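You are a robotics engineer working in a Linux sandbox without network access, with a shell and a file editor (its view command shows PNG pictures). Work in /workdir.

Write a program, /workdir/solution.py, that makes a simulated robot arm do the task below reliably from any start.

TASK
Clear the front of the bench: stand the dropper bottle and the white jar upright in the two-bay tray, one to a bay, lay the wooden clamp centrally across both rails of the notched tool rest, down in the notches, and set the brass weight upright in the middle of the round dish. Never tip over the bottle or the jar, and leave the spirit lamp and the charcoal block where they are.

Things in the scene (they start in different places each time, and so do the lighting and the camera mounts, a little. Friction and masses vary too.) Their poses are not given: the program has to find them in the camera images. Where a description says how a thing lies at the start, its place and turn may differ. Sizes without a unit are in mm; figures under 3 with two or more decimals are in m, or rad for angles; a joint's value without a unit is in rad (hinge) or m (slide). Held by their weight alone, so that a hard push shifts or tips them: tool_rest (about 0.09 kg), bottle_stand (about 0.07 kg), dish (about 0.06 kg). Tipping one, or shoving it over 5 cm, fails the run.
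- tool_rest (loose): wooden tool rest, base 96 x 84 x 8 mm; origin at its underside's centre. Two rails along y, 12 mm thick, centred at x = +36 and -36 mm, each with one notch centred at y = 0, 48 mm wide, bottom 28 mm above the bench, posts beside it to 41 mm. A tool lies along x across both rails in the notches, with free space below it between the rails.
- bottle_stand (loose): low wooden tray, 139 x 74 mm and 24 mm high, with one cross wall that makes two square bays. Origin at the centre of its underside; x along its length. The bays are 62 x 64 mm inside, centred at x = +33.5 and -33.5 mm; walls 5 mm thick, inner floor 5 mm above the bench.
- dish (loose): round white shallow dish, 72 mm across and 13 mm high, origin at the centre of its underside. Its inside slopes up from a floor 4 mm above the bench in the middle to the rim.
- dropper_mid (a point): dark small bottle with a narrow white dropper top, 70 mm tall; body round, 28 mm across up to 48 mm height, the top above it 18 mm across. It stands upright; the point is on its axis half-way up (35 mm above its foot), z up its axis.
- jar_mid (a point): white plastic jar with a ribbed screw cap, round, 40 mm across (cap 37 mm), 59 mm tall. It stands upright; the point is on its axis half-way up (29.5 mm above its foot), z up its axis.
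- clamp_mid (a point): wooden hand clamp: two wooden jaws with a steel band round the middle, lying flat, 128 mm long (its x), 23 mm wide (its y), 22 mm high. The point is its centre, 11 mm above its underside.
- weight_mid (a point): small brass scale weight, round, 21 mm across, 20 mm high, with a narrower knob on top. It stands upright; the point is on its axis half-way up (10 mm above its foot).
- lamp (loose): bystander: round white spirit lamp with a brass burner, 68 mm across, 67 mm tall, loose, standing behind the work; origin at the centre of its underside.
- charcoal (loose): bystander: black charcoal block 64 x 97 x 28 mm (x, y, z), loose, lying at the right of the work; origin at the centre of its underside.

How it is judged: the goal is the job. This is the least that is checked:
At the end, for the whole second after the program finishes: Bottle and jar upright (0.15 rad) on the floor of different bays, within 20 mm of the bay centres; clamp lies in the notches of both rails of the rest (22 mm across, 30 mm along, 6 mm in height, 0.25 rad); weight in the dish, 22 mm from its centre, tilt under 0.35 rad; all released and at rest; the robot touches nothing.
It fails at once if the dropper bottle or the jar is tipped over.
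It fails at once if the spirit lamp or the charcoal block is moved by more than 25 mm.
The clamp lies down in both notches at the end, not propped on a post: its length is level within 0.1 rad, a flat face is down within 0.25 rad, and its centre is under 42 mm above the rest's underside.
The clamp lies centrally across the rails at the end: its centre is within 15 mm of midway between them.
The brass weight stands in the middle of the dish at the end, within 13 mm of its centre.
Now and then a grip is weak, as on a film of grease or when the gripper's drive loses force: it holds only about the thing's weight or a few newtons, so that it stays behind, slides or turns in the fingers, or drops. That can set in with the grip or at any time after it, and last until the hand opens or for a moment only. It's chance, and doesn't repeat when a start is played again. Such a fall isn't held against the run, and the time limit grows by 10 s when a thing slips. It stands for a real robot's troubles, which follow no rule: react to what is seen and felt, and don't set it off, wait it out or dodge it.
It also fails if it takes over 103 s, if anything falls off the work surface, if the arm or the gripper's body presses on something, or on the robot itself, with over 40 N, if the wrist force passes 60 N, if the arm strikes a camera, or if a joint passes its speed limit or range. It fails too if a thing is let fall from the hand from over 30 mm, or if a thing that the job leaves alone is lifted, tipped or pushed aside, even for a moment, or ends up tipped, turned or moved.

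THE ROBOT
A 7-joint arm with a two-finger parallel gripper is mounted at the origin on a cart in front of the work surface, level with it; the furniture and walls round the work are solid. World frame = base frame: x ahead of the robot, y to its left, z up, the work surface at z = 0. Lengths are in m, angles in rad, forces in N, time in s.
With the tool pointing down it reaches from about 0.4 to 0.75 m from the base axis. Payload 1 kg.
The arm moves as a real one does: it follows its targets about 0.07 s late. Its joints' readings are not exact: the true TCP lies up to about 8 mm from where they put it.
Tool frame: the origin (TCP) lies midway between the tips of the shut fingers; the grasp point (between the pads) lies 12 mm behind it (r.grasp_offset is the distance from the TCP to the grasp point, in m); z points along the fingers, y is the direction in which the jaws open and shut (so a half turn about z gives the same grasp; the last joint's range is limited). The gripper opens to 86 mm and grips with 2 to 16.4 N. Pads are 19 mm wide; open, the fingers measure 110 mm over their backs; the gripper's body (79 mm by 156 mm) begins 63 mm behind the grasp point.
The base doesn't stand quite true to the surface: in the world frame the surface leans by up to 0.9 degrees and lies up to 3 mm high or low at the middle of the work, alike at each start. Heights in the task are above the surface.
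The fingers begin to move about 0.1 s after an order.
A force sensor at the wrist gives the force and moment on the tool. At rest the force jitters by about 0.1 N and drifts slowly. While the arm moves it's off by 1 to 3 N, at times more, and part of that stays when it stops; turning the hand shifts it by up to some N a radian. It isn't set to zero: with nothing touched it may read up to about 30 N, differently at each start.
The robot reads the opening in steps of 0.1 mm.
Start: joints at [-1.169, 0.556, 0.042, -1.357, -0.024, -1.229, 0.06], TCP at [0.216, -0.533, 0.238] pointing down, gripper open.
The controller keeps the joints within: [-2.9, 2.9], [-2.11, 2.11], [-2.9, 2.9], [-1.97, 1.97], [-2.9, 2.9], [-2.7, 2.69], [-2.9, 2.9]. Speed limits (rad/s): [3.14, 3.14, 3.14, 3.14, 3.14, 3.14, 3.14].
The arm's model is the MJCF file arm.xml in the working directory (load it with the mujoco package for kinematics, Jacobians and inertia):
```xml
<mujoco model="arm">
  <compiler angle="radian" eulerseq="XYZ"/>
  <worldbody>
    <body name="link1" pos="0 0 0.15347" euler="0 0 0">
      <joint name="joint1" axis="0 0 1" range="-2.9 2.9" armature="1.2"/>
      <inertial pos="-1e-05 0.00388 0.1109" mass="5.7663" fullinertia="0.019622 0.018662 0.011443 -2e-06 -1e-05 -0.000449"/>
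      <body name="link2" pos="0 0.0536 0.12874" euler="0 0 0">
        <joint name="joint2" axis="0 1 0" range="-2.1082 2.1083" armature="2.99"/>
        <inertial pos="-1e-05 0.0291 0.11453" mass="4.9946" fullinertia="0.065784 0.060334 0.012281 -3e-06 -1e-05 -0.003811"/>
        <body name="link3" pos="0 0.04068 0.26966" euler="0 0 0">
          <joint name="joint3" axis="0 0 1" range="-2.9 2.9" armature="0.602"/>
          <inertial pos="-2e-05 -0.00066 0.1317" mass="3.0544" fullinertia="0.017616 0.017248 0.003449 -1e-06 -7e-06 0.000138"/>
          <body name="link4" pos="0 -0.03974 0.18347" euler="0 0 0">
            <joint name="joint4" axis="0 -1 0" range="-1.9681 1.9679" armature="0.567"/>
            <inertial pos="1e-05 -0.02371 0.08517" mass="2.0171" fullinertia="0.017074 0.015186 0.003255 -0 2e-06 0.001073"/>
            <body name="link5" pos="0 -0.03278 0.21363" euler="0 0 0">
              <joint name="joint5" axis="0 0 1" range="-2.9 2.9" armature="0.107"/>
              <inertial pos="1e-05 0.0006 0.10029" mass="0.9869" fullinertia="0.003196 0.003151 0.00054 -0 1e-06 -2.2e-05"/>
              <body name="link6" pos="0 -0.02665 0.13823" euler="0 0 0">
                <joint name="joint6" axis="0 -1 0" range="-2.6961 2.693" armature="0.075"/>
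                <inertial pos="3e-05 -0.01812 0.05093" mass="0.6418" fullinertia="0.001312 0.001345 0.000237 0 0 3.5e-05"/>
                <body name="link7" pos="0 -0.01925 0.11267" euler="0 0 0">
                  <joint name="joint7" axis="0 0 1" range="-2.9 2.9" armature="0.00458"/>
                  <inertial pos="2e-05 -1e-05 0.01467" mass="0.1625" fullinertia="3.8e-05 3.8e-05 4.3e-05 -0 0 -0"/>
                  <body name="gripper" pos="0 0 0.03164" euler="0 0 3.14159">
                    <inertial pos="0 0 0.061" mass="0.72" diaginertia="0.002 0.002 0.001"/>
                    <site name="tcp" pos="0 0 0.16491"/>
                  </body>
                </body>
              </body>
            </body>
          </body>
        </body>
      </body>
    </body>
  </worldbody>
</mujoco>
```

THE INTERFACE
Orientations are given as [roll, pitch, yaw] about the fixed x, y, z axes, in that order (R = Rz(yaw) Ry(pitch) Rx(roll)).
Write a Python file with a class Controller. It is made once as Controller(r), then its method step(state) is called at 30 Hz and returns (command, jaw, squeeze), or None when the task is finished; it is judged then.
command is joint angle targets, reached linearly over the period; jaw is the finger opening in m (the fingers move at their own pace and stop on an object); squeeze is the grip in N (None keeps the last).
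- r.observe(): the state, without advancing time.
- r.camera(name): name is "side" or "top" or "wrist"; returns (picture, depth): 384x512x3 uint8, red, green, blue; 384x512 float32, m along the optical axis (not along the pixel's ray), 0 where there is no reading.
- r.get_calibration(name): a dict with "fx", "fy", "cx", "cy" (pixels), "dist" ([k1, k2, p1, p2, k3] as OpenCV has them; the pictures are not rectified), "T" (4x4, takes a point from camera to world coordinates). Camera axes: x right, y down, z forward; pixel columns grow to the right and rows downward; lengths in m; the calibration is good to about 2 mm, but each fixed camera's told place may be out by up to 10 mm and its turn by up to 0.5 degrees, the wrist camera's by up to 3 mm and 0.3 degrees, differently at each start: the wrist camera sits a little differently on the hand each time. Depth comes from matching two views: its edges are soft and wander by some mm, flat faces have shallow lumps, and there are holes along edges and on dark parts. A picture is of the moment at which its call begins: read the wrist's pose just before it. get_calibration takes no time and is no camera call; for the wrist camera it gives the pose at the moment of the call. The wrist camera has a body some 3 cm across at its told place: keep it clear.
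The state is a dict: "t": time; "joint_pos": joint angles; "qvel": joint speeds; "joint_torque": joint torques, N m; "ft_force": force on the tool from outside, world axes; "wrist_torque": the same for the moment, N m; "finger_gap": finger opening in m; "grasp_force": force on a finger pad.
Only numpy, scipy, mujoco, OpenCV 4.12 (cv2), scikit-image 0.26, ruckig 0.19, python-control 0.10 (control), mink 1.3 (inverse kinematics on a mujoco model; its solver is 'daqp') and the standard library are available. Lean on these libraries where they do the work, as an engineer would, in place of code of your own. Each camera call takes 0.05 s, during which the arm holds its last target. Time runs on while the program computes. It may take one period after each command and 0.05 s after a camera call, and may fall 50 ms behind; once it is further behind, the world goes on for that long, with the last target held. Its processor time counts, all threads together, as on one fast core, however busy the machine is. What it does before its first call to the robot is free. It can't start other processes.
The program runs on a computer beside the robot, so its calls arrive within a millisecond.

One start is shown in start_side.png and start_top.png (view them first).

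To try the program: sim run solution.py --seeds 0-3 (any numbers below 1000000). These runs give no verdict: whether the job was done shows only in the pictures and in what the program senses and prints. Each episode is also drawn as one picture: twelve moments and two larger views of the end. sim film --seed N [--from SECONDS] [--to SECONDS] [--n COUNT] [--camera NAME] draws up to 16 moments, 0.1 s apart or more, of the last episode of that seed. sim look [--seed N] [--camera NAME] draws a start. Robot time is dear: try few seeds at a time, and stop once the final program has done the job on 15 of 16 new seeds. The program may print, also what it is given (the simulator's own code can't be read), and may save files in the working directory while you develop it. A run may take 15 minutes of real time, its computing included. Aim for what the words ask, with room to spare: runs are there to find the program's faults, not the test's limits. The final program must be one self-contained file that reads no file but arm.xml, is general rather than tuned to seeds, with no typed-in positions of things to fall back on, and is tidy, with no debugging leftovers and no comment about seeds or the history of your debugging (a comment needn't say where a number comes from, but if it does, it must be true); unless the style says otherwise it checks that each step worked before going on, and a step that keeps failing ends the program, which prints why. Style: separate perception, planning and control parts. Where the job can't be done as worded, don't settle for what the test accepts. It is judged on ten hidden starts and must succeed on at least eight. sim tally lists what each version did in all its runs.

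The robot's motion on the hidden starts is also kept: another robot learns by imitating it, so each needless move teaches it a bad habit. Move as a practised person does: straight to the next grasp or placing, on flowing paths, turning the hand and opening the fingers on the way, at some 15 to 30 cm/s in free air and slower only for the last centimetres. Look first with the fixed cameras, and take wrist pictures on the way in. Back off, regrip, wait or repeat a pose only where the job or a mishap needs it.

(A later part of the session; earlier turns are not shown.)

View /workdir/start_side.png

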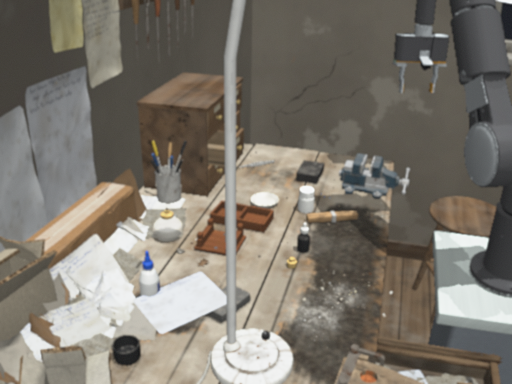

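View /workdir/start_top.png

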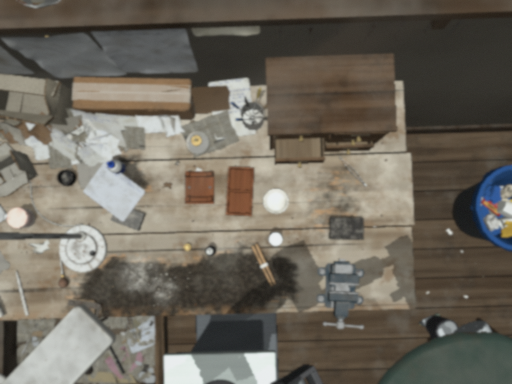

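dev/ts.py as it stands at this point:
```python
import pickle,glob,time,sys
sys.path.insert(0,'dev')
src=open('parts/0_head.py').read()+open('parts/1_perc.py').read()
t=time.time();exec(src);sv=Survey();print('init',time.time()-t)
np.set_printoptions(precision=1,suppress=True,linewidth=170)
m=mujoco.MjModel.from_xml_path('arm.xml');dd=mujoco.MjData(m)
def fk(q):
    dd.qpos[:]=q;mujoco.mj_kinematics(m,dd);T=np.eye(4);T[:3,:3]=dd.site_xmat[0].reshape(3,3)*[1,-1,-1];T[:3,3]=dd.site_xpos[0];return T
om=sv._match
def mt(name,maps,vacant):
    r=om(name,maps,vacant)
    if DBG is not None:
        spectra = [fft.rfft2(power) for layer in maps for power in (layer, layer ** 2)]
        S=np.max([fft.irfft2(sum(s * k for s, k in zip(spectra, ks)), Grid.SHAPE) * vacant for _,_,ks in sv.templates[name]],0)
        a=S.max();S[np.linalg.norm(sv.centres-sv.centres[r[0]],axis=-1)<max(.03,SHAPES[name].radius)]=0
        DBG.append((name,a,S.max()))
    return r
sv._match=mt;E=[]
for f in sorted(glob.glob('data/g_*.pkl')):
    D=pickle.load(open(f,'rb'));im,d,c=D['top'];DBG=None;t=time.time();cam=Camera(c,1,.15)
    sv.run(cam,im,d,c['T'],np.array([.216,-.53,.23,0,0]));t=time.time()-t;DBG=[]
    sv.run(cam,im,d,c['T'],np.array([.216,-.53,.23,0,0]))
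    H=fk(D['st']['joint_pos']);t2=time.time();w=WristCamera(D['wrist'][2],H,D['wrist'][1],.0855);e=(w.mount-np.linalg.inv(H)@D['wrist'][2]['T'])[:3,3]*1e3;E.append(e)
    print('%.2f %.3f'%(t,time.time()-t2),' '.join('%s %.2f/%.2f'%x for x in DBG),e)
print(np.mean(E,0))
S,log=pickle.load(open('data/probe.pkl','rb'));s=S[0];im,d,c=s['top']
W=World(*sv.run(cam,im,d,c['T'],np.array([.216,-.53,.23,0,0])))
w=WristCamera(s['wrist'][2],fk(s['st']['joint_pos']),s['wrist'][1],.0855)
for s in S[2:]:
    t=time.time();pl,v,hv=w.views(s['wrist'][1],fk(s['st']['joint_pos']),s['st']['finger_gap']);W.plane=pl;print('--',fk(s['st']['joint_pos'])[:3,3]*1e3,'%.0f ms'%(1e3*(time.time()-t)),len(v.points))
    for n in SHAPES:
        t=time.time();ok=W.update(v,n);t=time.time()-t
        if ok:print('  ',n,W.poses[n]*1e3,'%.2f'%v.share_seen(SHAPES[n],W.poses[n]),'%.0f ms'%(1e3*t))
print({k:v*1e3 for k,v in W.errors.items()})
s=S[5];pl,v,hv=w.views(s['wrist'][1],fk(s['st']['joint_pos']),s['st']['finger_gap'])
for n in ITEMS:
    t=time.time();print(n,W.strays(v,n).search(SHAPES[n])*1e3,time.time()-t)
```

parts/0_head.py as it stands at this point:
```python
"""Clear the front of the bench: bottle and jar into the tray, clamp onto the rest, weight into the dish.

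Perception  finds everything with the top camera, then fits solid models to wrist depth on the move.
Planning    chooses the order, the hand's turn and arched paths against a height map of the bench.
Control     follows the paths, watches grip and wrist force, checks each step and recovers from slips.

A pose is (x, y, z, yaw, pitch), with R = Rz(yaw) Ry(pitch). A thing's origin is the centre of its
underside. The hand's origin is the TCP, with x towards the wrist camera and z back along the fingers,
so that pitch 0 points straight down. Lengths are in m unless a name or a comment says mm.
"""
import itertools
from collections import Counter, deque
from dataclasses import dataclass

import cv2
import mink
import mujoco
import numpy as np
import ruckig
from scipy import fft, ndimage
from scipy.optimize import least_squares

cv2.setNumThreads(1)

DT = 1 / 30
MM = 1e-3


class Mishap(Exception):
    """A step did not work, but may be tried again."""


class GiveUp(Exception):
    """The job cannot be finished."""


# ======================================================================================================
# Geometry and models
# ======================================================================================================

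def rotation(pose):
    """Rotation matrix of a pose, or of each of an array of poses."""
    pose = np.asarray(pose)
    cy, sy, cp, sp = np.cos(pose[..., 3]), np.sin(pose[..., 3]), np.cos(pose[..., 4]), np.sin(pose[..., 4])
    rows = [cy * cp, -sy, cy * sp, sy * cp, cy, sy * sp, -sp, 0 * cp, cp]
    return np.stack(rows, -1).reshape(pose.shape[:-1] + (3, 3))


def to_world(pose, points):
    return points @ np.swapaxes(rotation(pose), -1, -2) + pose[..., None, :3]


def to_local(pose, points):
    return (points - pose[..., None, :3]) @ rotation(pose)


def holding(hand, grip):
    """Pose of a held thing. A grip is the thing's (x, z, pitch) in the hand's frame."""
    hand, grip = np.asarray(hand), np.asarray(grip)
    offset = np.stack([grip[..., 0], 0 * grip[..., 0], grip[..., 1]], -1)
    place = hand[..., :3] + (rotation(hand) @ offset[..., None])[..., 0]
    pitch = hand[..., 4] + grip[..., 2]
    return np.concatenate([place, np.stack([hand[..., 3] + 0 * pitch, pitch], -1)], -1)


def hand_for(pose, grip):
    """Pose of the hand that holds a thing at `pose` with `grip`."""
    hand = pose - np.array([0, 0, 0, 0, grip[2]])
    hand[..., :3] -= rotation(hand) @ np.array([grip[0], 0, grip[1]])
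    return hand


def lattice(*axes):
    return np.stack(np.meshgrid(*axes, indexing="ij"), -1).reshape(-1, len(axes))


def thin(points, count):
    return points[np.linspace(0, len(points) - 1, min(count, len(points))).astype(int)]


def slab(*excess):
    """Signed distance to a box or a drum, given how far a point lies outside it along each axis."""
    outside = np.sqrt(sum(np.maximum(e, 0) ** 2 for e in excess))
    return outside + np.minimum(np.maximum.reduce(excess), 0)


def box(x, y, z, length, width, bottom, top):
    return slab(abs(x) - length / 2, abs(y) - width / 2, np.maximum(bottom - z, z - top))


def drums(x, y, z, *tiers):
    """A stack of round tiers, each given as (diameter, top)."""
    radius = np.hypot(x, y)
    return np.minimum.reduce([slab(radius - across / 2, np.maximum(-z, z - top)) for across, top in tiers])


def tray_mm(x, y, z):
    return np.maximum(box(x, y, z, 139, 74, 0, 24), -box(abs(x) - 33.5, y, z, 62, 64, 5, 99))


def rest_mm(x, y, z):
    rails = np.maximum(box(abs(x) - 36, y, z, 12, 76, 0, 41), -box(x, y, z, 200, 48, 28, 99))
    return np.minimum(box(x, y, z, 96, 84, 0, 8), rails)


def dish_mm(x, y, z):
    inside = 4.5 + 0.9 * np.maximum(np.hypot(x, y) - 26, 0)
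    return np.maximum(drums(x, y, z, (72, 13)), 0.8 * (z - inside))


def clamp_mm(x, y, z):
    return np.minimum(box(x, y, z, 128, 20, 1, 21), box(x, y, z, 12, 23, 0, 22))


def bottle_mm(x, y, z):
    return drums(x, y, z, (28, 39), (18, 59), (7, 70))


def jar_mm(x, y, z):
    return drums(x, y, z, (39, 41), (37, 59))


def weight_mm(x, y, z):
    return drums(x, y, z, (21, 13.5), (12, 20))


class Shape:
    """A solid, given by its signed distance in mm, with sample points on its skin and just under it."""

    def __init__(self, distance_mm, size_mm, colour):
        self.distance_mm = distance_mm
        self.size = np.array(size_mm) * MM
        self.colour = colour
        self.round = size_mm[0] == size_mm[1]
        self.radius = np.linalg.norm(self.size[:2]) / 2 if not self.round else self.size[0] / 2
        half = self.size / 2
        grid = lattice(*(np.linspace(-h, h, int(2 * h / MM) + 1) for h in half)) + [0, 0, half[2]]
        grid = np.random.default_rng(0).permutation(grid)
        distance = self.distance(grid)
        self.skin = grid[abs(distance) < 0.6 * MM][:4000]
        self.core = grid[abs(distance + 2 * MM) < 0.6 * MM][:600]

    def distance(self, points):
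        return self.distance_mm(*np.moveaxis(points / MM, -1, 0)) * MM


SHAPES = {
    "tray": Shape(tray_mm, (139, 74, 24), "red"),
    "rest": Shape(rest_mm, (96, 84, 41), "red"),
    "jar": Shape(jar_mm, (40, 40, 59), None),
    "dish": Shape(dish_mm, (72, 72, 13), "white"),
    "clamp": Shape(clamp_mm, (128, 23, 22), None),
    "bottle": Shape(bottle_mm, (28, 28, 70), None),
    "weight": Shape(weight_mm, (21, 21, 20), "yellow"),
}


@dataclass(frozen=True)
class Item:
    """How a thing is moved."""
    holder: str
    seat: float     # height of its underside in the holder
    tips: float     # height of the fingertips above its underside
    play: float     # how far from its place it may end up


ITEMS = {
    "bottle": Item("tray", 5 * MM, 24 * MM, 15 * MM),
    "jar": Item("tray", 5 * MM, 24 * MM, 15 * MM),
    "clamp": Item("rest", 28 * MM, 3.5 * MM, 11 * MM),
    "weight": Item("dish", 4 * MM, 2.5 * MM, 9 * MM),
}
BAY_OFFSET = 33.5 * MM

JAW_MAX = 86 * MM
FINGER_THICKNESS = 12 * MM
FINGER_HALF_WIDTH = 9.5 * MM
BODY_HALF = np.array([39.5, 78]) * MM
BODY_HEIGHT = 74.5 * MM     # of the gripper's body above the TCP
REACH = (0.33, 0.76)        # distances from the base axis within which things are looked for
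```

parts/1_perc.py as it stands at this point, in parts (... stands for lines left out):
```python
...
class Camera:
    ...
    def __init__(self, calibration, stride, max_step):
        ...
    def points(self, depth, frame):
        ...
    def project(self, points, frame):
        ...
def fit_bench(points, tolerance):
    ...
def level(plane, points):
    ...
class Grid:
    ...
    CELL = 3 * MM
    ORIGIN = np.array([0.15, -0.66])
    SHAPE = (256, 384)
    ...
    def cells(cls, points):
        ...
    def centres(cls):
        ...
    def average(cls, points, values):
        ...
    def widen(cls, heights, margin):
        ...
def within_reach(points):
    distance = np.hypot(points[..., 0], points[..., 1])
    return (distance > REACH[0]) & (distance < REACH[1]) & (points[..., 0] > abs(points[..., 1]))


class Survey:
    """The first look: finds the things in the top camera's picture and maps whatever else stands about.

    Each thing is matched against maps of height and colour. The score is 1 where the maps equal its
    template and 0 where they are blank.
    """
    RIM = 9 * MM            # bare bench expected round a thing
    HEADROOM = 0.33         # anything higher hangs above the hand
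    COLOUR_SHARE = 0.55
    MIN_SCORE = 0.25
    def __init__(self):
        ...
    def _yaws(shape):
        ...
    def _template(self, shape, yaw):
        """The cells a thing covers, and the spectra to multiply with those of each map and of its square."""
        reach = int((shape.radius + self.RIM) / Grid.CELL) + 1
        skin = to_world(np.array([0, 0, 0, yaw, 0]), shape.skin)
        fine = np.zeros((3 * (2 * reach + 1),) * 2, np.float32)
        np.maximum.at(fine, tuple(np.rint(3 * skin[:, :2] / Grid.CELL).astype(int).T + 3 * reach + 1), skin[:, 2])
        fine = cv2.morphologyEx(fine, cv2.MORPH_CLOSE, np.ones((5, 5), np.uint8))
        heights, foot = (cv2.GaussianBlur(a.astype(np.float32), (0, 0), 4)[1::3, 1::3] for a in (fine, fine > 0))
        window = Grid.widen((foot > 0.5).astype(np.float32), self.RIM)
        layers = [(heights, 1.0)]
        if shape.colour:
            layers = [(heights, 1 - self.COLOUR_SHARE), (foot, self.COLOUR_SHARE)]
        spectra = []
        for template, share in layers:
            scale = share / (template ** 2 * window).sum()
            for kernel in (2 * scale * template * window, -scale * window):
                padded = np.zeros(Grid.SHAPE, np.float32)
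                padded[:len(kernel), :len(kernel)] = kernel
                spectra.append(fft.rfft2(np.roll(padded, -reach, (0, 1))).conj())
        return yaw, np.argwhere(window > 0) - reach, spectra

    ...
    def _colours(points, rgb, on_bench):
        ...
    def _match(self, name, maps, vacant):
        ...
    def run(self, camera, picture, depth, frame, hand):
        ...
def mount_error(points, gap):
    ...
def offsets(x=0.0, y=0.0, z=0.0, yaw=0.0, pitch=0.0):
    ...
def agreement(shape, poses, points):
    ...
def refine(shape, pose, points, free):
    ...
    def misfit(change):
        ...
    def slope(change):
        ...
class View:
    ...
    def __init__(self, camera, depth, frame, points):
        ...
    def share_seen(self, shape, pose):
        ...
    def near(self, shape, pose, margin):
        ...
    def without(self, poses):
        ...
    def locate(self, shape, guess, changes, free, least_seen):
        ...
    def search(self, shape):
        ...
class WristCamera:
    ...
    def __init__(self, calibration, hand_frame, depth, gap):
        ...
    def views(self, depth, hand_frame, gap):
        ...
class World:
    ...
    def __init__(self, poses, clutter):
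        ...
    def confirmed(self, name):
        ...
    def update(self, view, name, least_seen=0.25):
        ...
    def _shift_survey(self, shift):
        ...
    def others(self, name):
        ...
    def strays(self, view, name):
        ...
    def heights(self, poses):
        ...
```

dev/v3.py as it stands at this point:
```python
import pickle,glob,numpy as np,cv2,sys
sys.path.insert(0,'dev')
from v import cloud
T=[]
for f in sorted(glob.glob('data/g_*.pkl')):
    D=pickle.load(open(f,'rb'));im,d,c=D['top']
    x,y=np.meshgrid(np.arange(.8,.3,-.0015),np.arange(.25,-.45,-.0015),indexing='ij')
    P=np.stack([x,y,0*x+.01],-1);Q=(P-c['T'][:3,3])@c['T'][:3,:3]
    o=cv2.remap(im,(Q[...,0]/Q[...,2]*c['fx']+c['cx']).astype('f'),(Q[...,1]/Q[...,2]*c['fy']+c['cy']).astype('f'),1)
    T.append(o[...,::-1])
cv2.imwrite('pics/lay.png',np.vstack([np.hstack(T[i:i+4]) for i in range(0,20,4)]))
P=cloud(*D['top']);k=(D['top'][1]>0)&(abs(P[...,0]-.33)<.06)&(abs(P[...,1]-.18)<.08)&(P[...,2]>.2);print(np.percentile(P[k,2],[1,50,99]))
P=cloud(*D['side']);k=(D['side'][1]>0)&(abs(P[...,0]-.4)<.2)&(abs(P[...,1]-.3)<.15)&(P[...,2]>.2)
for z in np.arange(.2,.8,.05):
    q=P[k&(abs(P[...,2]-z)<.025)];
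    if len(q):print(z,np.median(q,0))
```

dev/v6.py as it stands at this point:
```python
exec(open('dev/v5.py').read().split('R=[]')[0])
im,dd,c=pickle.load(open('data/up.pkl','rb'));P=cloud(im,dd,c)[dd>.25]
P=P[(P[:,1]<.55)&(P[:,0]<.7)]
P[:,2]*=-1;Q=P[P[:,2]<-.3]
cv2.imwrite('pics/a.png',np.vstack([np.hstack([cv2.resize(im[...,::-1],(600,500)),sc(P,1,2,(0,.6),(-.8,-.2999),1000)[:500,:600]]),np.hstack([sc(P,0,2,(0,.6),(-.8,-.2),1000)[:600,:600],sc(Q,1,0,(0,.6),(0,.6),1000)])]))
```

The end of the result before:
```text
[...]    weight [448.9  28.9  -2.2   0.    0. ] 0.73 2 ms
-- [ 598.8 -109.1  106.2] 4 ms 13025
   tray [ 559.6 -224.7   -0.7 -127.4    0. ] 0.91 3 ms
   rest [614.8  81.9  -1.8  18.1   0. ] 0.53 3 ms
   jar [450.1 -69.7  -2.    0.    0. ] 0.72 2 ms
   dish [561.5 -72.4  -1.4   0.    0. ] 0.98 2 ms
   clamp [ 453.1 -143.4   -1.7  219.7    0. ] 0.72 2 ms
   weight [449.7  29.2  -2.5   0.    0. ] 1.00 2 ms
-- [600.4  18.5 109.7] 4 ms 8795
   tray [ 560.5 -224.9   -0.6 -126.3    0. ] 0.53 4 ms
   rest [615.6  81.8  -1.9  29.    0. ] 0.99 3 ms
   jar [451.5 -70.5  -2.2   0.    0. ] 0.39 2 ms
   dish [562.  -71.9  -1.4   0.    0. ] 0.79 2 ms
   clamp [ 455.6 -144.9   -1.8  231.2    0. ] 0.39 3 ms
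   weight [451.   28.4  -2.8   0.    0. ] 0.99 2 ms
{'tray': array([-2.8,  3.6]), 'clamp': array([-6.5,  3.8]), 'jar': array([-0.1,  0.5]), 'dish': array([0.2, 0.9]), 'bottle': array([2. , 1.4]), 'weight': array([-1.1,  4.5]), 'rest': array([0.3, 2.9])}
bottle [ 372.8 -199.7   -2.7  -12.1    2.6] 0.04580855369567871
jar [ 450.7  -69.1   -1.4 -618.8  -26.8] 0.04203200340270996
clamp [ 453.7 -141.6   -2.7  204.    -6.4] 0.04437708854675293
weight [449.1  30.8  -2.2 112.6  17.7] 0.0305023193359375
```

```bash
cd /workdir; python - <<'E'
h=open('parts/0_head.py').read()
h=h.replace('def __init__(self, distance_mm, size_mm, colour):','def __init__(self, distance_mm, size_mm, colour=None, colour_share=0.55):')
h=h.replace('        self.colour = colour\n','        self.colour = colour\n        self.colour_share = colour_share    # how much its colour counts, beside its height, in the survey\n')
h=h.replace('(40, 40, 59), None','(40, 40, 59), "white", 0.25').replace('), None),',')),')
open('parts/0_head.py','w').write(h)
p=open('parts/1_perc.py').read()
p=p.replace("    COLOUR_SHARE = 0.55\n","").replace("self.COLOUR_SHARE","shape.colour_share")
open('parts/1_perc.py','w').write(p)
E
cat > parts/2_plan.py <<'E'
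# ======================================================================================================
# Planning
# ======================================================================================================

POSE_METRIC = np.array([1, 1, 1, 0.16, 0.25])   # m of travel that a unit of each coordinate counts as


class Path:
    """A rise, a crossing and a descent joined by rounded corners, with the time at which each pose is due."""
    CRUISE = 0.27
    TOUCH = 0.05            # speed over the last centimetre
    ACCELERATION = 1.3
    CORNER = (0.045, 0.07)  # vertical and horizontal extent

    def __init__(self, poses, slow_end=True):
        steps = np.linalg.norm(np.diff(poses, axis=0) * POSE_METRIC, axis=1)
        along = np.r_[0, np.cumsum(steps)]
        self.length = max(along[-1], MM)
        even = np.linspace(0, self.length, int(self.length / MM) + 5)
        self.poses = np.stack([np.interp(even, along, column) for column in poses.T], 1)
        pitch = even[1]
        bend = np.gradient(np.gradient(ndimage.gaussian_filter1d(self.poses[:, :3], 3, axis=0, mode="nearest"),
                                       pitch, axis=0), pitch, axis=0)
        curvature = np.linalg.norm(bend, axis=1) * (np.minimum(even, self.length - even) > 12 * MM)
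        squared = np.minimum(self.CRUISE ** 2, self.ACCELERATION * 1.4 / (curvature + 1e-6))
        if slow_end:
            squared[even > self.length - 8 * MM] = self.TOUCH ** 2
        ramp = 2 * self.ACCELERATION * even
        squared = np.minimum(np.minimum.accumulate(squared - ramp) + ramp,
                             np.minimum.accumulate((squared + ramp)[::-1])[::-1] - ramp)
        speed = ndimage.gaussian_filter1d(np.sqrt(squared), 4, mode="nearest")
        self.times = np.r_[0, np.cumsum(pitch / speed[1:])]

    def at(self, time):
        return np.array([np.interp(time, self.times, column) for column in self.poses.T])

    @classmethod
    def arch(cls, start, goal, floor, slow_end=True):
        """The lowest arch from start to goal that stays above `floor`, a function of poses."""
        distance = np.linalg.norm(((goal - start) * POSE_METRIC)[[0, 1, 3, 4]])
        if distance < 3 * MM:
            return cls(np.array([start, goal]), slow_end)
        shares = np.linspace(0, 1, int(distance / (8 * MM)) + 3)
        lowest = floor(start + shares[:, None] * (goal - start))
        ends = np.array([start[2], goal[2]])
        rise = min(cls.CORNER[0], 0.01 + distance / 2)
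        run = min(cls.CORNER[1] / distance, 0.5)
        tops = np.maximum(ends, lowest[[0, -1]])
        tops = np.maximum(tops + 0.3 * rise, min(tops.max(), tops.min() + 0.2 * distance))
        t = np.linspace(0, 1, 25)[:, None]
        while True:
            corners = np.array([[0, tops[0]], [1, tops[1]]])
            pieces = []
            for corner, other, end in zip(corners, corners[::-1], ends):
                foot = np.array([corner[0], max(end, corner[1] - rise)])
                curve = (1 - t) ** 2 * foot + 2 * t * (1 - t) * corner + t ** 2 * (corner + run * (other - corner))
                pieces.append(np.vstack([[corner[0], end], curve]))
            share, height = np.vstack([pieces[0], pieces[1][::-1]]).T
            probes = np.clip(shares, min(3 * MM / distance, 0.5), max(1 - 3 * MM / distance, 0.5))
            short = lowest - np.interp(probes, share, height)
            worst = short.argmax()
            if short[worst] < MM:
                break
            lean = np.clip([1.6 - 2 * shares[worst], 2 * shares[worst] - 0.4], 0, 1)
            tops += min(short[worst], 0.01) * lean / lean.max()
        poses = start + share[:, None] * (goal - start)
        poses[:, 2] = height
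        return cls(poses, slow_end)


@dataclass
class Transfer:
    """How one thing is taken and put down."""
    name: str
    yaw_from: float
    yaw_to: float
    grip: np.ndarray
    cost: float


class Planner:
    """Chooses the order of the work, how the hand is turned at each end of a transfer, and the paths."""
    SIDE_MARGIN = 9 * MM
    TOP_MARGIN = 9 * MM
    CROWDING = ((3 * MM, 1.0), (9 * MM, 0.25), (15 * MM, 0.08), (21 * MM, 0.03))   # margin, cost as m of travel
    TURN_COST = 0.04
    YAW_RANGE = (-2.8, 1.6)     # about the bearing from the base; keeps the last joint within its range

    def __init__(self, world, camera_place):
        self.world = world
        self.bays = {}
        across, along = np.linspace(-1, 1, 7) * BODY_HALF[0], np.linspace(-1, 1, 13) * BODY_HALF[1]
        self.body = np.vstack([lattice(across, along, [BODY_HEIGHT]),
                               lattice(across[[0, -1]], along[::2], [0.12, 0.165]),
                               camera_place + lattice(*[[-0.018, 0, 0.018]] * 2, [-0.018])])

    @staticmethod
    def opening(name, releasing=False):
        return SHAPES[name].size[1] + (12 * MM if releasing else 22 * MM)

    def outline(self, gap, name=None, grip=None):
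        """Points on the underside of the hand, and of what it holds."""
        sides = gap / 2 + np.array([0, 0.5, 1]) * FINGER_THICKNESS
        parts = [self.body, lattice([-FINGER_HALF_WIDTH, 0, FINGER_HALF_WIDTH], np.r_[sides, -sides], [0, 0.04])]
        if name:
            parts.append(to_world(holding(np.zeros(5), grip), SHAPES[name].skin[:250]))
        return np.vstack(parts)

    def floor(self, heights, hands, outline):
        """For each pose of the hand, the lowest height of the TCP at which the outline clears the map."""
        points = to_world(hands, outline)
        depth = heights[Grid.cells(points)] + level(self.world.plane, points) - points[..., 2]
        return hands[..., 2] + depth.max(-1)

    def route(self, start, goal, gaps, name=None, grip=None, slow_end=True):
        """A path for the hand, which may hold the named thing and have any of the given openings."""
        heights = Grid.widen(self.world.heights(self.world.others(name)), self.SIDE_MARGIN) + self.TOP_MARGIN
        outline = np.unique(np.vstack([self.outline(gap, name, grip) for gap in gaps]), axis=0)
        return Path.arch(start, goal, lambda hands: self.floor(heights, hands, outline), slow_end)

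    def crowding(self, poses, hands, gap):
        """The cost of each pose of the hand for coming close to the clutter or to the things at `poses`."""
        heights = self.world.heights(poses)
        heights[heights == 0] = -1
        outline = self.outline(gap)
        return sum(cost * (self.floor(Grid.widen(heights, margin), hands, outline) + margin / 2 > hands[:, 2])
                   for margin, cost in self.CROWDING)

    def seat(self, name):
        """Where a thing belongs."""
        holder = self.world.poses[ITEMS[name].holder]
        place = to_world(holder, np.array([[self.bays.get(name, 0) * BAY_OFFSET, 0, ITEMS[name].seat]]))[0]
        return np.r_[place, holder[3], 0]

    def in_place(self, name):
        error = self.world.poses[name] - self.seat(name)
        aligned = SHAPES[name].round or abs(np.sin(error[3])) < 0.15
        return aligned and np.hypot(*error[:2]) < ITEMS[name].play and abs(error[2]) < 4 * MM and abs(error[4]) < 0.14

    def facings(self, name, pose):
        """The same attitude of a thing, described with each yaw that the hand can take there."""
        step = np.pi / 12 if SHAPES[name].round else np.pi
        poses = pose + np.arange(-round(2 * np.pi / step), round(2 * np.pi / step) + 1)[:, None] * [0, 0, 0, step, 0]
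        turn = poses[:, 3] - np.arctan2(pose[1], pose[0])
        return poses[(turn > self.YAW_RANGE[0]) & (turn < self.YAW_RANGE[1])]

    def transfer(self, name, yaw_now, poses=None):
        """The cheapest way to bring a thing to its seat, with everything at `poses`."""
        poses = poses or self.world.poses
        others = {other: pose for other, pose in poses.items() if other != name}
        grip = np.array([0, -ITEMS[name].tips, 0])
        sources = self.facings(name, poses[name])
        seats = self.facings(name, self.seat(name))
        taking = self.crowding(others, hand_for(sources, grip), self.opening(name))
        del others[ITEMS[name].holder]
        putting = self.crowding(others, hand_for(seats, grip), self.opening(name, releasing=True))
        first, second = sources[:, 3, None], seats[:, 3]
        turning = abs(first - yaw_now) + abs(second - first) + 0.6 * (first ** 2 + second ** 2)
        cost = taking[:, None] + putting + self.TURN_COST * turning
        i, j = np.unravel_index(cost.argmin(), cost.shape)
        return Transfer(name, sources[i, 3], seats[j, 3], grip, cost[i, j])

    def order(self, hand):
        """The order with the least travel and crowding. Also assigns the bays, the farther one first."""
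        tray = self.world.poses["tray"]
        far = np.sign(tray[:2] @ rotation(tray)[:2, 0])
        options = []
        for names in itertools.permutations(ITEMS):
            self.bays = dict(zip((name for name in names if ITEMS[name].holder == "tray"), (far, -far)))
            stops = [hand] + [pose for name in names for pose in (self.world.poses[name], self.seat(name))]
            options.append((np.linalg.norm(np.diff(stops, axis=0)[:, :2], axis=1).sum(), names, self.bays))
        best, known = (np.inf,), {}
        for cost, names, self.bays in sorted(options, key=lambda option: option[0])[:12]:
            poses = dict(self.world.poses)
            for count, name in enumerate(names):
                if cost > best[0]:
                    break
                key = (name, frozenset(names[:count]), self.bays["jar"])
                if key not in known:
                    known[key] = self.transfer(name, 0.0, poses).cost
                cost += known[key]
                poses[name] = self.seat(name)
            if cost < best[0]:
                best = (cost, names, self.bays)
        _, names, self.bays = best
        return list(names)


E
cat > parts/3_ctrl.py <<'E'
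# ======================================================================================================
# Control
# ======================================================================================================

class Arm:
    """Kinematics. The elbow is carried low and to the left, where it passes under the bench lamp's head
    and keeps joint 4 off its limit at short reach."""
    FLIP = np.diag([1.0, -1.0, -1.0])   # between the hand's frame and the tool's
    SHOULDER = 1.28
    SWING_TIME = 1.7

    def __init__(self):
        self.model = mujoco.MjModel.from_xml_path("arm.xml")
        self.data = mujoco.MjData(self.model)
        self.config = mink.Configuration(self.model)
        self.tcp = mink.FrameTask("tcp", "site", position_cost=1.0, orientation_cost=0.5)
        self.elbow = mink.PostureTask(self.model, cost=[0, 0.03, 0, 0, 0, 0, 0])
        speeds = {self.model.joint(i).name: 2.4 for i in range(self.model.njnt)}
        self.limits = [mink.ConfigurationLimit(self.model, min_distance_from_limits=0.02),
                       mink.VelocityLimit(self.model, speeds)]
        self.rest = None
        self.swing = 0.0

    def start(self, joints):
        self.rest = np.array(joints)
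        self.config.update(self.rest)

    def frame(self, joints):
        """The hand's frame as a 4x4 matrix."""
        self.data.qpos[:] = joints
        mujoco.mj_kinematics(self.model, self.data)
        frame = np.eye(4)
        frame[:3, :3] = self.data.site_xmat[0].reshape(3, 3) @ self.FLIP
        frame[:3, 3] = self.data.site_xpos[0]
        return frame

    def pose(self, joints, yaw_near=0.0):
        frame = self.frame(joints)
        yaw = np.arctan2(-frame[0, 1], frame[1, 1])
        return np.r_[frame[:3, 3], np.unwrap([yaw_near, yaw])[1], np.arctan2(-frame[2, 0], frame[2, 2])]

    def joints_for(self, pose, period):
        """The joint targets for the next pose along a path."""
        self.swing = min(self.swing + period / self.SWING_TIME, 1.0)
        posture = self.rest.copy()
        posture[1] += (self.SHOULDER - posture[1]) * self.swing ** 2 * (3 - 2 * self.swing)
        self.elbow.set_target(posture)
        attitude = mink.SO3.from_matrix(rotation(pose) @ self.FLIP)
        self.tcp.set_target(mink.SE3.from_rotation_and_translation(attitude, pose[:3]))
        for part in (0.8 * DT, 0.2 * DT):
            velocity = mink.solve_ik(self.config, [self.tcp, self.elbow], part, "daqp", 1e-6, limits=self.limits)
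            self.config.integrate_inplace(velocity, part)
        return self.config.q.copy()


class Smooth:
    """A value that goes to its target with limited speed, acceleration and jerk."""

    def __init__(self, speed, acceleration, jerk):
        size = len(speed)
        self.solver, self.plan, self.input = ruckig.Ruckig(size), ruckig.Trajectory(size), ruckig.InputParameter(size)
        self.input.max_velocity, self.input.max_acceleration, self.input.max_jerk = speed, acceleration, jerk
        self.value = np.zeros(size)
        self.change(target_position=self.value)

    def change(self, **settings):
        for key, setting in settings.items():
            setattr(self.input, key, setting)
        self.solver.calculate(self.input, self.plan)
        self.time = 0.0

    def advance(self, period):
        self.time = min(self.time + period, self.plan.duration)
        position, velocity, acceleration = self.plan.at_time(self.time)
        self.input.current_position, self.input.current_velocity = position, velocity
        self.input.current_acceleration = acceleration
        self.value = np.array(position)

    @property
    def time_left(self):
        return self.plan.duration - self.time


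class Glide:
    """A run along a path, whose end can be corrected on the way."""

    def __init__(self, path):
        self.path = path
        self.start, self.goal = path.poses[0], path.poses[-1]
        self.clock = Smooth([1.0], [4.5], [45.0])
        self.clock.change(target_position=[path.times[-1]])
        self.shift = Smooth(*(limit / POSE_METRIC for limit in (0.12, 0.9, 12.0)))
        self.pose = self.start

    def aim(self, goal):
        """Moves the end of the run. A large, late correction slows the run so that it is made in the air."""
        self.goal = goal
        self.shift.change(target_position=goal - self.path.poses[-1])
        pending = np.linalg.norm(((goal - self.path.poses[-1] - self.shift.value) * POSE_METRIC))
        if pending > 5 * MM and self.to_cross < 0.04:
            self.clock.change(max_velocity=[0.45])

    def brake(self):
        self.clock.change(control_interface=ruckig.ControlInterface.Velocity, max_acceleration=[9.0], max_jerk=[150.0])
        self.shift.change(control_interface=ruckig.ControlInterface.Velocity)

    def advance(self, period):
        self.clock.advance(period)
        self.shift.advance(period)
        self.pose = self.path.at(self.clock.value[0]) + self.shift.value
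        return self.pose

    @property
    def crossed(self):
        return np.hypot(*(self.pose - self.shift.value - self.start)[:2])

    @property
    def to_cross(self):
        return np.hypot(*(self.pose - self.shift.value - self.path.poses[-1])[:2])

    @property
    def done(self):
        return self.clock.time_left <= 0 and self.shift.time_left <= 0


class Controller:
    """Runs the job as a generator that yields one command per period."""
    SQUEEZE = 14.0
    TRIES = 5
    BUMP = 9.0      # change of force that counts as running into something
    TOUCH = 3.0     # rise of force that counts as the held thing meeting its seat

    def __init__(self, r):
        self.arm = Arm()
        self.survey = Survey()
        self.robot = r
        self.state = r.observe()
        self.joints = np.array(self.state["joint_pos"])
        self.arm.start(self.joints)
        self.pose = self.arm.pose(self.joints)
        self.jaw = JAW_MAX
        self.glide = None
        self.forces = deque(maxlen=12)
        self.wrist = self.world = self.planner = None
        self.todo = []
        self.unchecked = None       # the thing last put down, until a picture confirms it
        self.held = None            # the transfer under way
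        self.held_gap = 0.0
        self.program = self.run()

    def step(self, state):
        self.state = state
        self.forces.append(np.array(state["ft_force"]))
        return next(self.program, None)

    # -- the job ---------------------------------------------------------------------------------------

    def run(self):
        mishaps = Counter()
        try:
            self.first_look()
            while self.todo:
                name = self.todo[0]
                try:
                    if not self.held:
                        yield from self.fetch(name)
                    yield from self.deliver(name)
                    if len(self.todo) == 1:
                        yield from self.withdraw()
                    self.todo.remove(name)
                except Mishap as mishap:
                    name = self.todo[0]
                    print(f"{self.state['t']:.1f} s: {mishap}")
                    mishaps[name] += 1
                    if mishaps[name] >= self.TRIES:
                        raise GiveUp(f"{mishap}, {self.TRIES} tries with the {name} have failed")
                    yield from self.recover(name)
            print("Done: all four things were seen in place.")
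        except GiveUp as reason:
            print(f"Stopped: {reason}.")
            yield from self.halt()

    def first_look(self):
        picture, depth = self.robot.camera("top")
        calibration = self.robot.get_calibration("top")
        self.world = World(*self.survey.run(Camera(calibration, 1, 0.15), picture, depth, calibration["T"], self.pose))
        state = self.robot.observe()
        calibration = self.robot.get_calibration("wrist")
        self.wrist = WristCamera(calibration, self.arm.frame(state["joint_pos"]), self.robot.camera("wrist")[1],
                                 state["finger_gap"])
        self.planner = Planner(self.world, self.wrist.mount[:3, 3])
        self.todo = self.planner.order(self.pose)

    def fetch(self, name):
        """Goes to a thing, correcting the aim from wrist pictures on the way, and grips it."""
        transfer = self.planner.transfer(name, self.pose[3])
        opening = self.planner.opening(name)

        def goal():
            return hand_for(facing(name, self.world.poses[name], transfer.yaw_from), transfer.grip)

        glide = self.begin(self.planner.route(self.pose, goal(), (self.jaw, opening)))
        if self.unchecked:
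            yield from self.follow(lambda: glide.crossed > 12 * MM)
            self.check_placed(self.look()[0])
        self.jaw = opening
        if not self.world.confirmed(name):
            yield from self.follow(lambda: glide.to_cross < 0.12)
            self.look()
            glide.aim(goal())
        yield from self.follow(lambda: glide.to_cross < 0.025)
        if not self.world.update(self.look()[0].without(self.world.others(name)), name):
            raise Mishap(f"the {name} is not where it was last seen")
        glide.aim(goal())
        yield from self.follow()
        yield from self.close(transfer)

    def close(self, transfer):
        name = transfer.name
        self.jaw = 0.0
        gaps = deque(maxlen=2)
        for _ in range(30):
            yield self.command()
            gaps.append(self.state["finger_gap"])
            if self.state["grasp_force"] > 0.6 * self.SQUEEZE and np.ptp(gaps) < 0.5 * MM:
                break
        else:
            raise Mishap(f"the grip on the {name} is weak")
        if abs(gaps[-1] - SHAPES[name].size[1]) > 5 * MM:
            raise Mishap(f"the fingers missed the {name}")
        self.held, self.held_gap = transfer, gaps[-1]

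    def deliver(self, name):
        """Carries the held thing to its seat, watching it and the holder on the way, and lets it go."""
        transfer = self.held
        holder = ITEMS[name].holder

        def goal():
            return hand_for(facing(name, self.planner.seat(name), transfer.yaw_to), transfer.grip)

        glide = self.begin(self.planner.route(self.pose, goal(), (self.held_gap,), name, transfer.grip))
        yield from self.follow(lambda: glide.crossed > 5 * MM)
        self.check_held(self.look()[1])
        glide.aim(goal())
        yield from self.follow(lambda: glide.to_cross < 0.045)
        view, in_hand = self.look()
        self.check_held(in_hand)
        if not self.world.update(view.without(self.world.others(holder)), holder, 0.15):
            raise Mishap(f"the {holder} is not where it was last seen")
        glide.aim(goal())
        yield from self.follow()
        self.world.poses[name] = holding(self.pose, transfer.grip)
        yield from self.release(name)
        self.unchecked = name

    def release(self, name):
        gap = self.state["finger_gap"]
        self.held = None
        self.jaw = min(max(self.planner.opening(name, releasing=True), gap + 10 * MM), JAW_MAX)
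        for _ in range(30):
            yield self.command()
            if self.state["finger_gap"] > min(gap + 2 * MM, JAW_MAX - 2 * MM):
                return
        raise GiveUp("the fingers do not open")

    def withdraw(self):
        """Lifts the hand clear of the last thing and checks it."""
        top = self.world.poses[self.unchecked][2] + SHAPES[self.unchecked].size[2]
        self.begin(Path(np.array([self.pose, self.pose + [0, 0, top + 0.035 - self.pose[2], 0, 0]]), slow_end=False))
        yield from self.follow()
        self.check_placed(self.look()[0])

    def recover(self, name):
        yield from self.halt()
        raise GiveUp("no recovery")

    # -- checks ----------------------------------------------------------------------------------------

    def look(self):
        """Takes a wrist picture, from which any thing that only the top camera has seen so far is refitted."""
        state = self.robot.observe()
        depth = self.robot.camera("wrist")[1]
        plane, view, in_hand = self.wrist.views(depth, self.arm.frame(state["joint_pos"]), state["finger_gap"])
        if plane is not None:
            self.world.plane = plane
        for name in SHAPES:
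            if not self.world.confirmed(name):
                self.world.update(view, name, 0.6)
        return view, in_hand

    def check_held(self, in_hand):
        """Measures how the held thing sits in the hand."""
        name, shape = self.held.name, SHAPES[self.held.name]
        guess = holding(np.zeros(5), self.held.grip)
        pose = in_hand.locate(shape, guess, offsets(z=4 * MM), (0, 1, 2, 4), 0.2)
        if pose is None:
            raise Mishap(f"the {name} has slipped")
        self.dbg = pose - guess

    def check_placed(self, view):
        """Confirms that the thing last put down is in its place, or puts it back on the list."""
        name, self.unchecked = self.unchecked, None
        shape, holder = SHAPES[name], ITEMS[name].holder
        self.world.update(view.without(self.world.others(holder)), holder)
        free = (0, 1, 2) if shape.round else range(5)
        pose = view.without(self.world.others(name)).locate(shape, self.world.poses[name], offsets(4 * MM, 4 * MM), free, 0.3)
        if pose is not None:
            self.world.poses[name] = pose
        if pose is None or not self.planner.in_place(name):
            self.todo = [name] + [other for other in self.todo if other != name]
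            raise Mishap(f"the {name} is not in its place")

    def watch(self):
        """Checks the grip and the wrist force once a period."""
        if self.held and abs(self.state["finger_gap"] - self.held_gap) > 2.5 * MM:
            raise Mishap(f"the {self.held.name} has slipped")
        if np.linalg.norm(self.forces[-1] - np.median(self.forces, 0)) > self.BUMP:
            raise Mishap("the hand ran into something")

    # -- motion ----------------------------------------------------------------------------------------

    def command(self):
        return self.joints, self.jaw, self.SQUEEZE

    def begin(self, path):
        self.glide = Glide(path)
        return self.glide

    def advance(self, period=DT):
        self.pose = self.glide.advance(period)
        self.joints = self.arm.joints_for(self.pose, period)
        return self.command()

    def follow(self, until=lambda: False):
        """Goes on along the path until the condition holds or the path ends."""
        while True:
            yield self.advance()
            self.watch()
            if self.glide.done or until():
                return

    def halt(self):
        if self.glide and not self.glide.done:
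            self.glide.brake()
            while not self.glide.done:
                yield self.advance()
E
cat >> parts/2_plan.py <<'E'
def facing(name, pose, yaw):
    """The same attitude of a thing, described with the yaw closest to the given one."""
    if SHAPES[name].round and pose[4] == 0:
        return np.r_[pose[:3], yaw, 0]
    flips = round((yaw - pose[3]) / np.pi)
    return np.r_[pose[:3], pose[3] + flips * np.pi, pose[4] * (-1) ** flips]


E
cat > dev/log_tail.py <<'E'


import pickle,time as _time
_Base=Controller
class _Rec:
    def __init__(s,r,L): s.r=r;s.L=L
    def observe(s): return s.r.observe()
    def get_calibration(s,n): return s.r.get_calibration(n)
    def camera(s,n):
        st=s.r.observe();o=s.r.camera(n);s.L['pics'].append((n,st,o[0],o[1],s.r.get_calibration(n)));return o
def _f(a,k=1e3): return ' '.join('%.1f'%v for v in np.asarray(a)*k)
class Controller(_Base):
    def __init__(s,r):
        s.L={'pics':[],'log':[],'ev':[]};super().__init__(_Rec(r,s.L));s.id=int(_time.time()*1000)%10**8
    def step(s,st):
        t=_time.process_time()
        try:c=super().step(st)
        except Exception:
            import traceback;traceback.print_exc();c=None
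        s.L['log'].append((st,c,s.pose.copy(),s.held.name if s.held else None,_time.process_time()-t))
        if c is None or len(s.L['log'])%150==0:
            if c is None: print('log',s.id)
            if c is None or DUMP_EARLY: pickle.dump(s.L,open('data/r_%d.pkl'%s.id,'wb'))
        return c
    def check_held(s,v):
        g=s.held.grip.copy();s.dbg=None
        try: return super().check_held(v)
        finally:
            if VERB:print('  %.1f held'%s.state['t'],s.todo[0],'d',None if s.dbg is None else _f(s.dbg),'gap %.1f F %.1f'%(s.state['finger_gap']*1e3,s.state['grasp_force']))
    def check_placed(s,v):
        n=s.unchecked
        try: return super().check_placed(v)
        finally: print('  %.1f placed'%s.state['t'],n,_f(s.world.poses[n]-s.planner.seat(n)))
DUMP_EARLY=False;VERB=True
E
cat > dev/build.sh <<'E'
cd /workdir; cat parts/0_head.py parts/1_perc.py parts/2_plan.py parts/3_ctrl.py > solution.py; cat solution.py dev/log_tail.py > dev/logged.py
E
sh dev/build.sh
cat > dev/dry.py <<'E'
# offline: plan every saved start and run the IK along the paths
import pickle,glob,time,sys
exec(open('solution.py').read())
np.set_printoptions(precision=2,suppress=True,linewidth=170)
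sv=Survey();IM=[]
SP=[(3,(0,0,z),.06) for z in(0,.06,.12)]+[(4,(0,y,0),.056) for y in(-.025,.03,.085)]+[(4,(0,-.033,z),.04) for z in(.06,.1,.14,.18,.22)]+[(5,(0,0,z),.036) for z in(.04,.08,.12)]+[(6,(0,y,0),.04) for y in (-.015,.025,.065)]
for f in sorted(glob.glob('data/g_*.pkl')):
    D=pickle.load(open(f,'rb'));im,d,c=D['top'];arm=Arm();q=D['st']['joint_pos'];arm.start(q);pose=arm.pose(q)
    W=World(*sv.run(Camera(c,1,.15),im,d,c['T'],pose));P=Planner(W,np.array([.073,-.024,.146]))
    t=time.time();order=P.order(pose);t=time.time()-t;Q=[q];E=[];o=[];X=[];tm=0;top=0
    for n in order:
        t1=time.time();tr=P.transfer(n,pose[3]);o.append('%s %.1f>%.1f c%.2f'%(n[:3],tr.yaw_from,tr.yaw_to,tr.cost))
        for k in(0,1):
            path=P.route(pose,hand_for(facing(n,W.poses[n],tr.yaw_from),tr.grip),(P.opening(n),)) if k==0 else P.route(pose,hand_for(facing(n,P.seat(n),tr.yaw_to),tr.grip),(SHAPES[n].size[1],),n,tr.grip)
            if k==0:tm=max(tm,time.time()-t1)
            g=Glide(path)
            while not g.done:
                pose=g.advance(DT);Q.append(arm.joints_for(pose,DT));E.append(arm.pose(Q[-1],pose[3])-pose);X.append(pose)
                for b,oo,r in SP:
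                    p=arm.data.xpos[b]+arm.data.xmat[b].reshape(3,3)@oo
                    if p[1]+r>.08:top=max(top,p[2]+r)
        W.poses[n]=P.seat(n)
    Q=np.array(Q);print('plan %.2f/%.3f T%.1f'%(t,tm,len(Q)*DT),o,'v',abs(np.diff(Q,axis=0)).max()*30//.01/100,'e %.1f'%(abs(np.array(E))[:,:3].max()*1e3),'q4 %.2f top %.2f'%(Q[:,3].min(),top));IM.append((np.array(X),Q))
I=np.full((1200,1700,3),255,np.uint8)
for k in range(3):
    X,Q=IM[k];s=np.r_[0,np.cumsum(np.linalg.norm(np.diff(X[:,:2],axis=0),axis=1))]
    for a,z in zip(s,X[:,2]):cv2.circle(I,(int(a*800)+10,int(k*400+200-z*800)),1,(0,0,0),-1)
    v=np.linalg.norm(np.diff(X[:,:3],axis=0),axis=1)*30
    cv2.polylines(I,[np.c_[np.arange(len(v))*3.5,k*400+390-v*500].astype(np.int32)],False,(0,0,255))
cv2.imwrite('pics/a.png',I)
E
OMP_NUM_THREADS=1 python dev/dry.py
```

View /workdir/pics/a.png

```text
plan 0.07/0.010 T13.4 ['cla 0.5>0.2 c0.08', 'bot 0.0>0.1 c0.01', 'jar 0.0>0.1 c0.01', 'wei 0.0>0.0 c0.00'] v 1.83 e 0.0 q4 -1.67 top 0.58
plan 0.03/0.009 T12.4 ['bot 0.3>0.1 c0.07', 'cla 0.2>0.0 c0.04', 'wei 0.0>0.0 c0.00', 'jar 0.0>0.1 c0.00'] v 1.89 e 0.0 q4 -1.77 top 0.58
plan 0.04/0.009 T13.7 ['jar -0.5>-0.4 c0.04', 'cla -0.2>-0.2 c0.04', 'bot 0.0>-0.1 c0.01', 'wei 0.0>0.0 c0.00'] v 1.69 e 0.0 q4 -1.75 top 0.58
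plan 0.16/0.008 T12.5 ['cla -0.3>-0.2 c0.40', 'wei 0.3>-0.5 c0.17', 'bot -0.5>-0.4 c0.01', 'jar -0.3>-0.2 c0.01'] v 1.73 e 0.0 q4 -1.65 top 0.58
plan 0.03/0.009 T12.8 ['cla 0.0>0.0 c0.05', 'bot 0.0>0.4 c0.05', 'wei 0.3>0.3 c0.01', 'jar 0.3>0.1 c0.01'] v 1.89 e 0.0 q4 -1.75 top 0.59
plan 0.03/0.008 T13.7 ['bot -0.5>-0.4 c0.04', 'wei -0.3>-0.3 c0.01', 'cla 0.0>-0.2 c0.02', 'jar -0.3>-0.2 c0.01'] v 1.84 e 0.0 q4 -1.79 top 0.59
plan 0.03/0.009 T14.9 ['jar -0.5>-0.5 c0.04', 'bot -0.5>-0.5 c0.01', 'wei -0.5>-0.5 c0.01', 'cla 0.0>0.0 c0.05'] v 1.89 e 0.0 q4 -1.75 top 0.59
plan 0.03/0.009 T13.3 ['wei 0.3>0.3 c0.06', 'jar 0.3>0.2 c0.01', 'bot 0.8>0.7 c0.09', 'cla -0.5>0.0 c0.07'] v 1.91 e 0.0 q4 -1.74 top 0.59
plan 0.06/0.009 T13.3 ['wei 0.5>0.5 c0.11', 'cla 0.3>0.2 c0.02', 'jar -0.5>-0.4 c0.04', 'bot -0.3>-0.1 c0.01'] v 1.72 e 0.0 q4 -1.68 top 0.56
plan 0.05/0.008 T12.0 ['jar -0.5>-0.5 c0.04', 'bot -0.5>-0.5 c0.01', 'cla -0.2>0.0 c0.02', 'wei 0.0>0.0 c0.00'] v 1.87 e 0.0 q4 -1.77 top 0.59
plan 0.03/0.008 T12.9 ['cla 0.2>-0.2 c0.10', 'bot 0.0>-0.1 c0.01', 'jar 0.0>-0.1 c0.01', 'wei 0.0>0.0 c0.00'] v 1.99 e 0.0 q4 -1.77 top 0.60
plan 0.05/0.008 T14.0 ['jar -0.5>-0.4 c0.04', 'bot -0.3>-0.2 c0.01', 'cla -0.2>-0.2 c0.00', 'wei 0.0>0.0 c0.01'] v 1.82 e 0.0 q4 -1.78 top 0.59
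plan 0.04/0.008 T13.7 ['cla 0.0>-0.2 c0.16', 'bot -0.3>-0.2 c0.01', 'wei 0.0>0.0 c0.01', 'jar 0.0>0.1 c0.00'] v 1.91 e 0.0 q4 -1.78 top 0.59
plan 0.05/0.009 T13.4 ['cla 0.2>-0.2 c0.21', 'bot -0.3>-0.2 c0.01', 'jar -0.3>-0.2 c0.01', 'wei 0.0>0.0 c0.01'] v 1.77 e 0.0 q4 -1.75 top 0.58
plan 0.03/0.009 T13.1 ['wei 0.0>0.0 c0.08', 'cla -0.2>0.2 c0.02', 'bot 0.3>0.2 c0.01', 'jar 0.3>0.2 c0.01'] v 1.88 e 0.0 q4 -1.76 top 0.59
plan 0.03/0.009 T13.2 ['jar -0.5>-0.4 c0.04', 'bot -0.3>-0.1 c0.01', 'cla 0.0>0.0 c0.00', 'wei 0.0>-0.5 c0.03'] v 1.73 e 0.0 q4 -1.78 top 0.59
plan 0.05/0.008 T13.7 ['cla 0.2>0.0 c0.06', 'wei -0.8>-0.8 c0.09', 'bot -0.5>-0.5 c0.02', 'jar -0.5>-0.5 c0.01'] v 1.87 e 0.0 q4 -1.75 top 0.59
plan 0.04/0.008 T11.7 ['jar -0.5>-0.4 c0.04', 'bot -0.3>-0.2 c0.01', 'cla 0.0>-0.2 c0.04', 'wei 0.0>0.0 c0.01'] v 1.81 e 0.0 q4 -1.76 top 0.59
plan 0.04/0.009 T13.8 ['wei -0.5>-0.5 c0.04', 'jar -0.5>-0.4 c0.02', 'bot -0.3>-0.1 c0.01', 'cla 0.3>-0.2 c0.04'] v 1.84 e 0.0 q4 -1.74 top 0.59
plan 0.12/0.009 T12.8 ['cla 0.0>-0.2 c1.41', 'bot -0.3>-0.3 c0.12', 'jar 0.3>0.3 c0.02', 'wei 0.3>0.3 c0.00'] v 1.74 e 0.0 q4 -1.70 top 0.57
```

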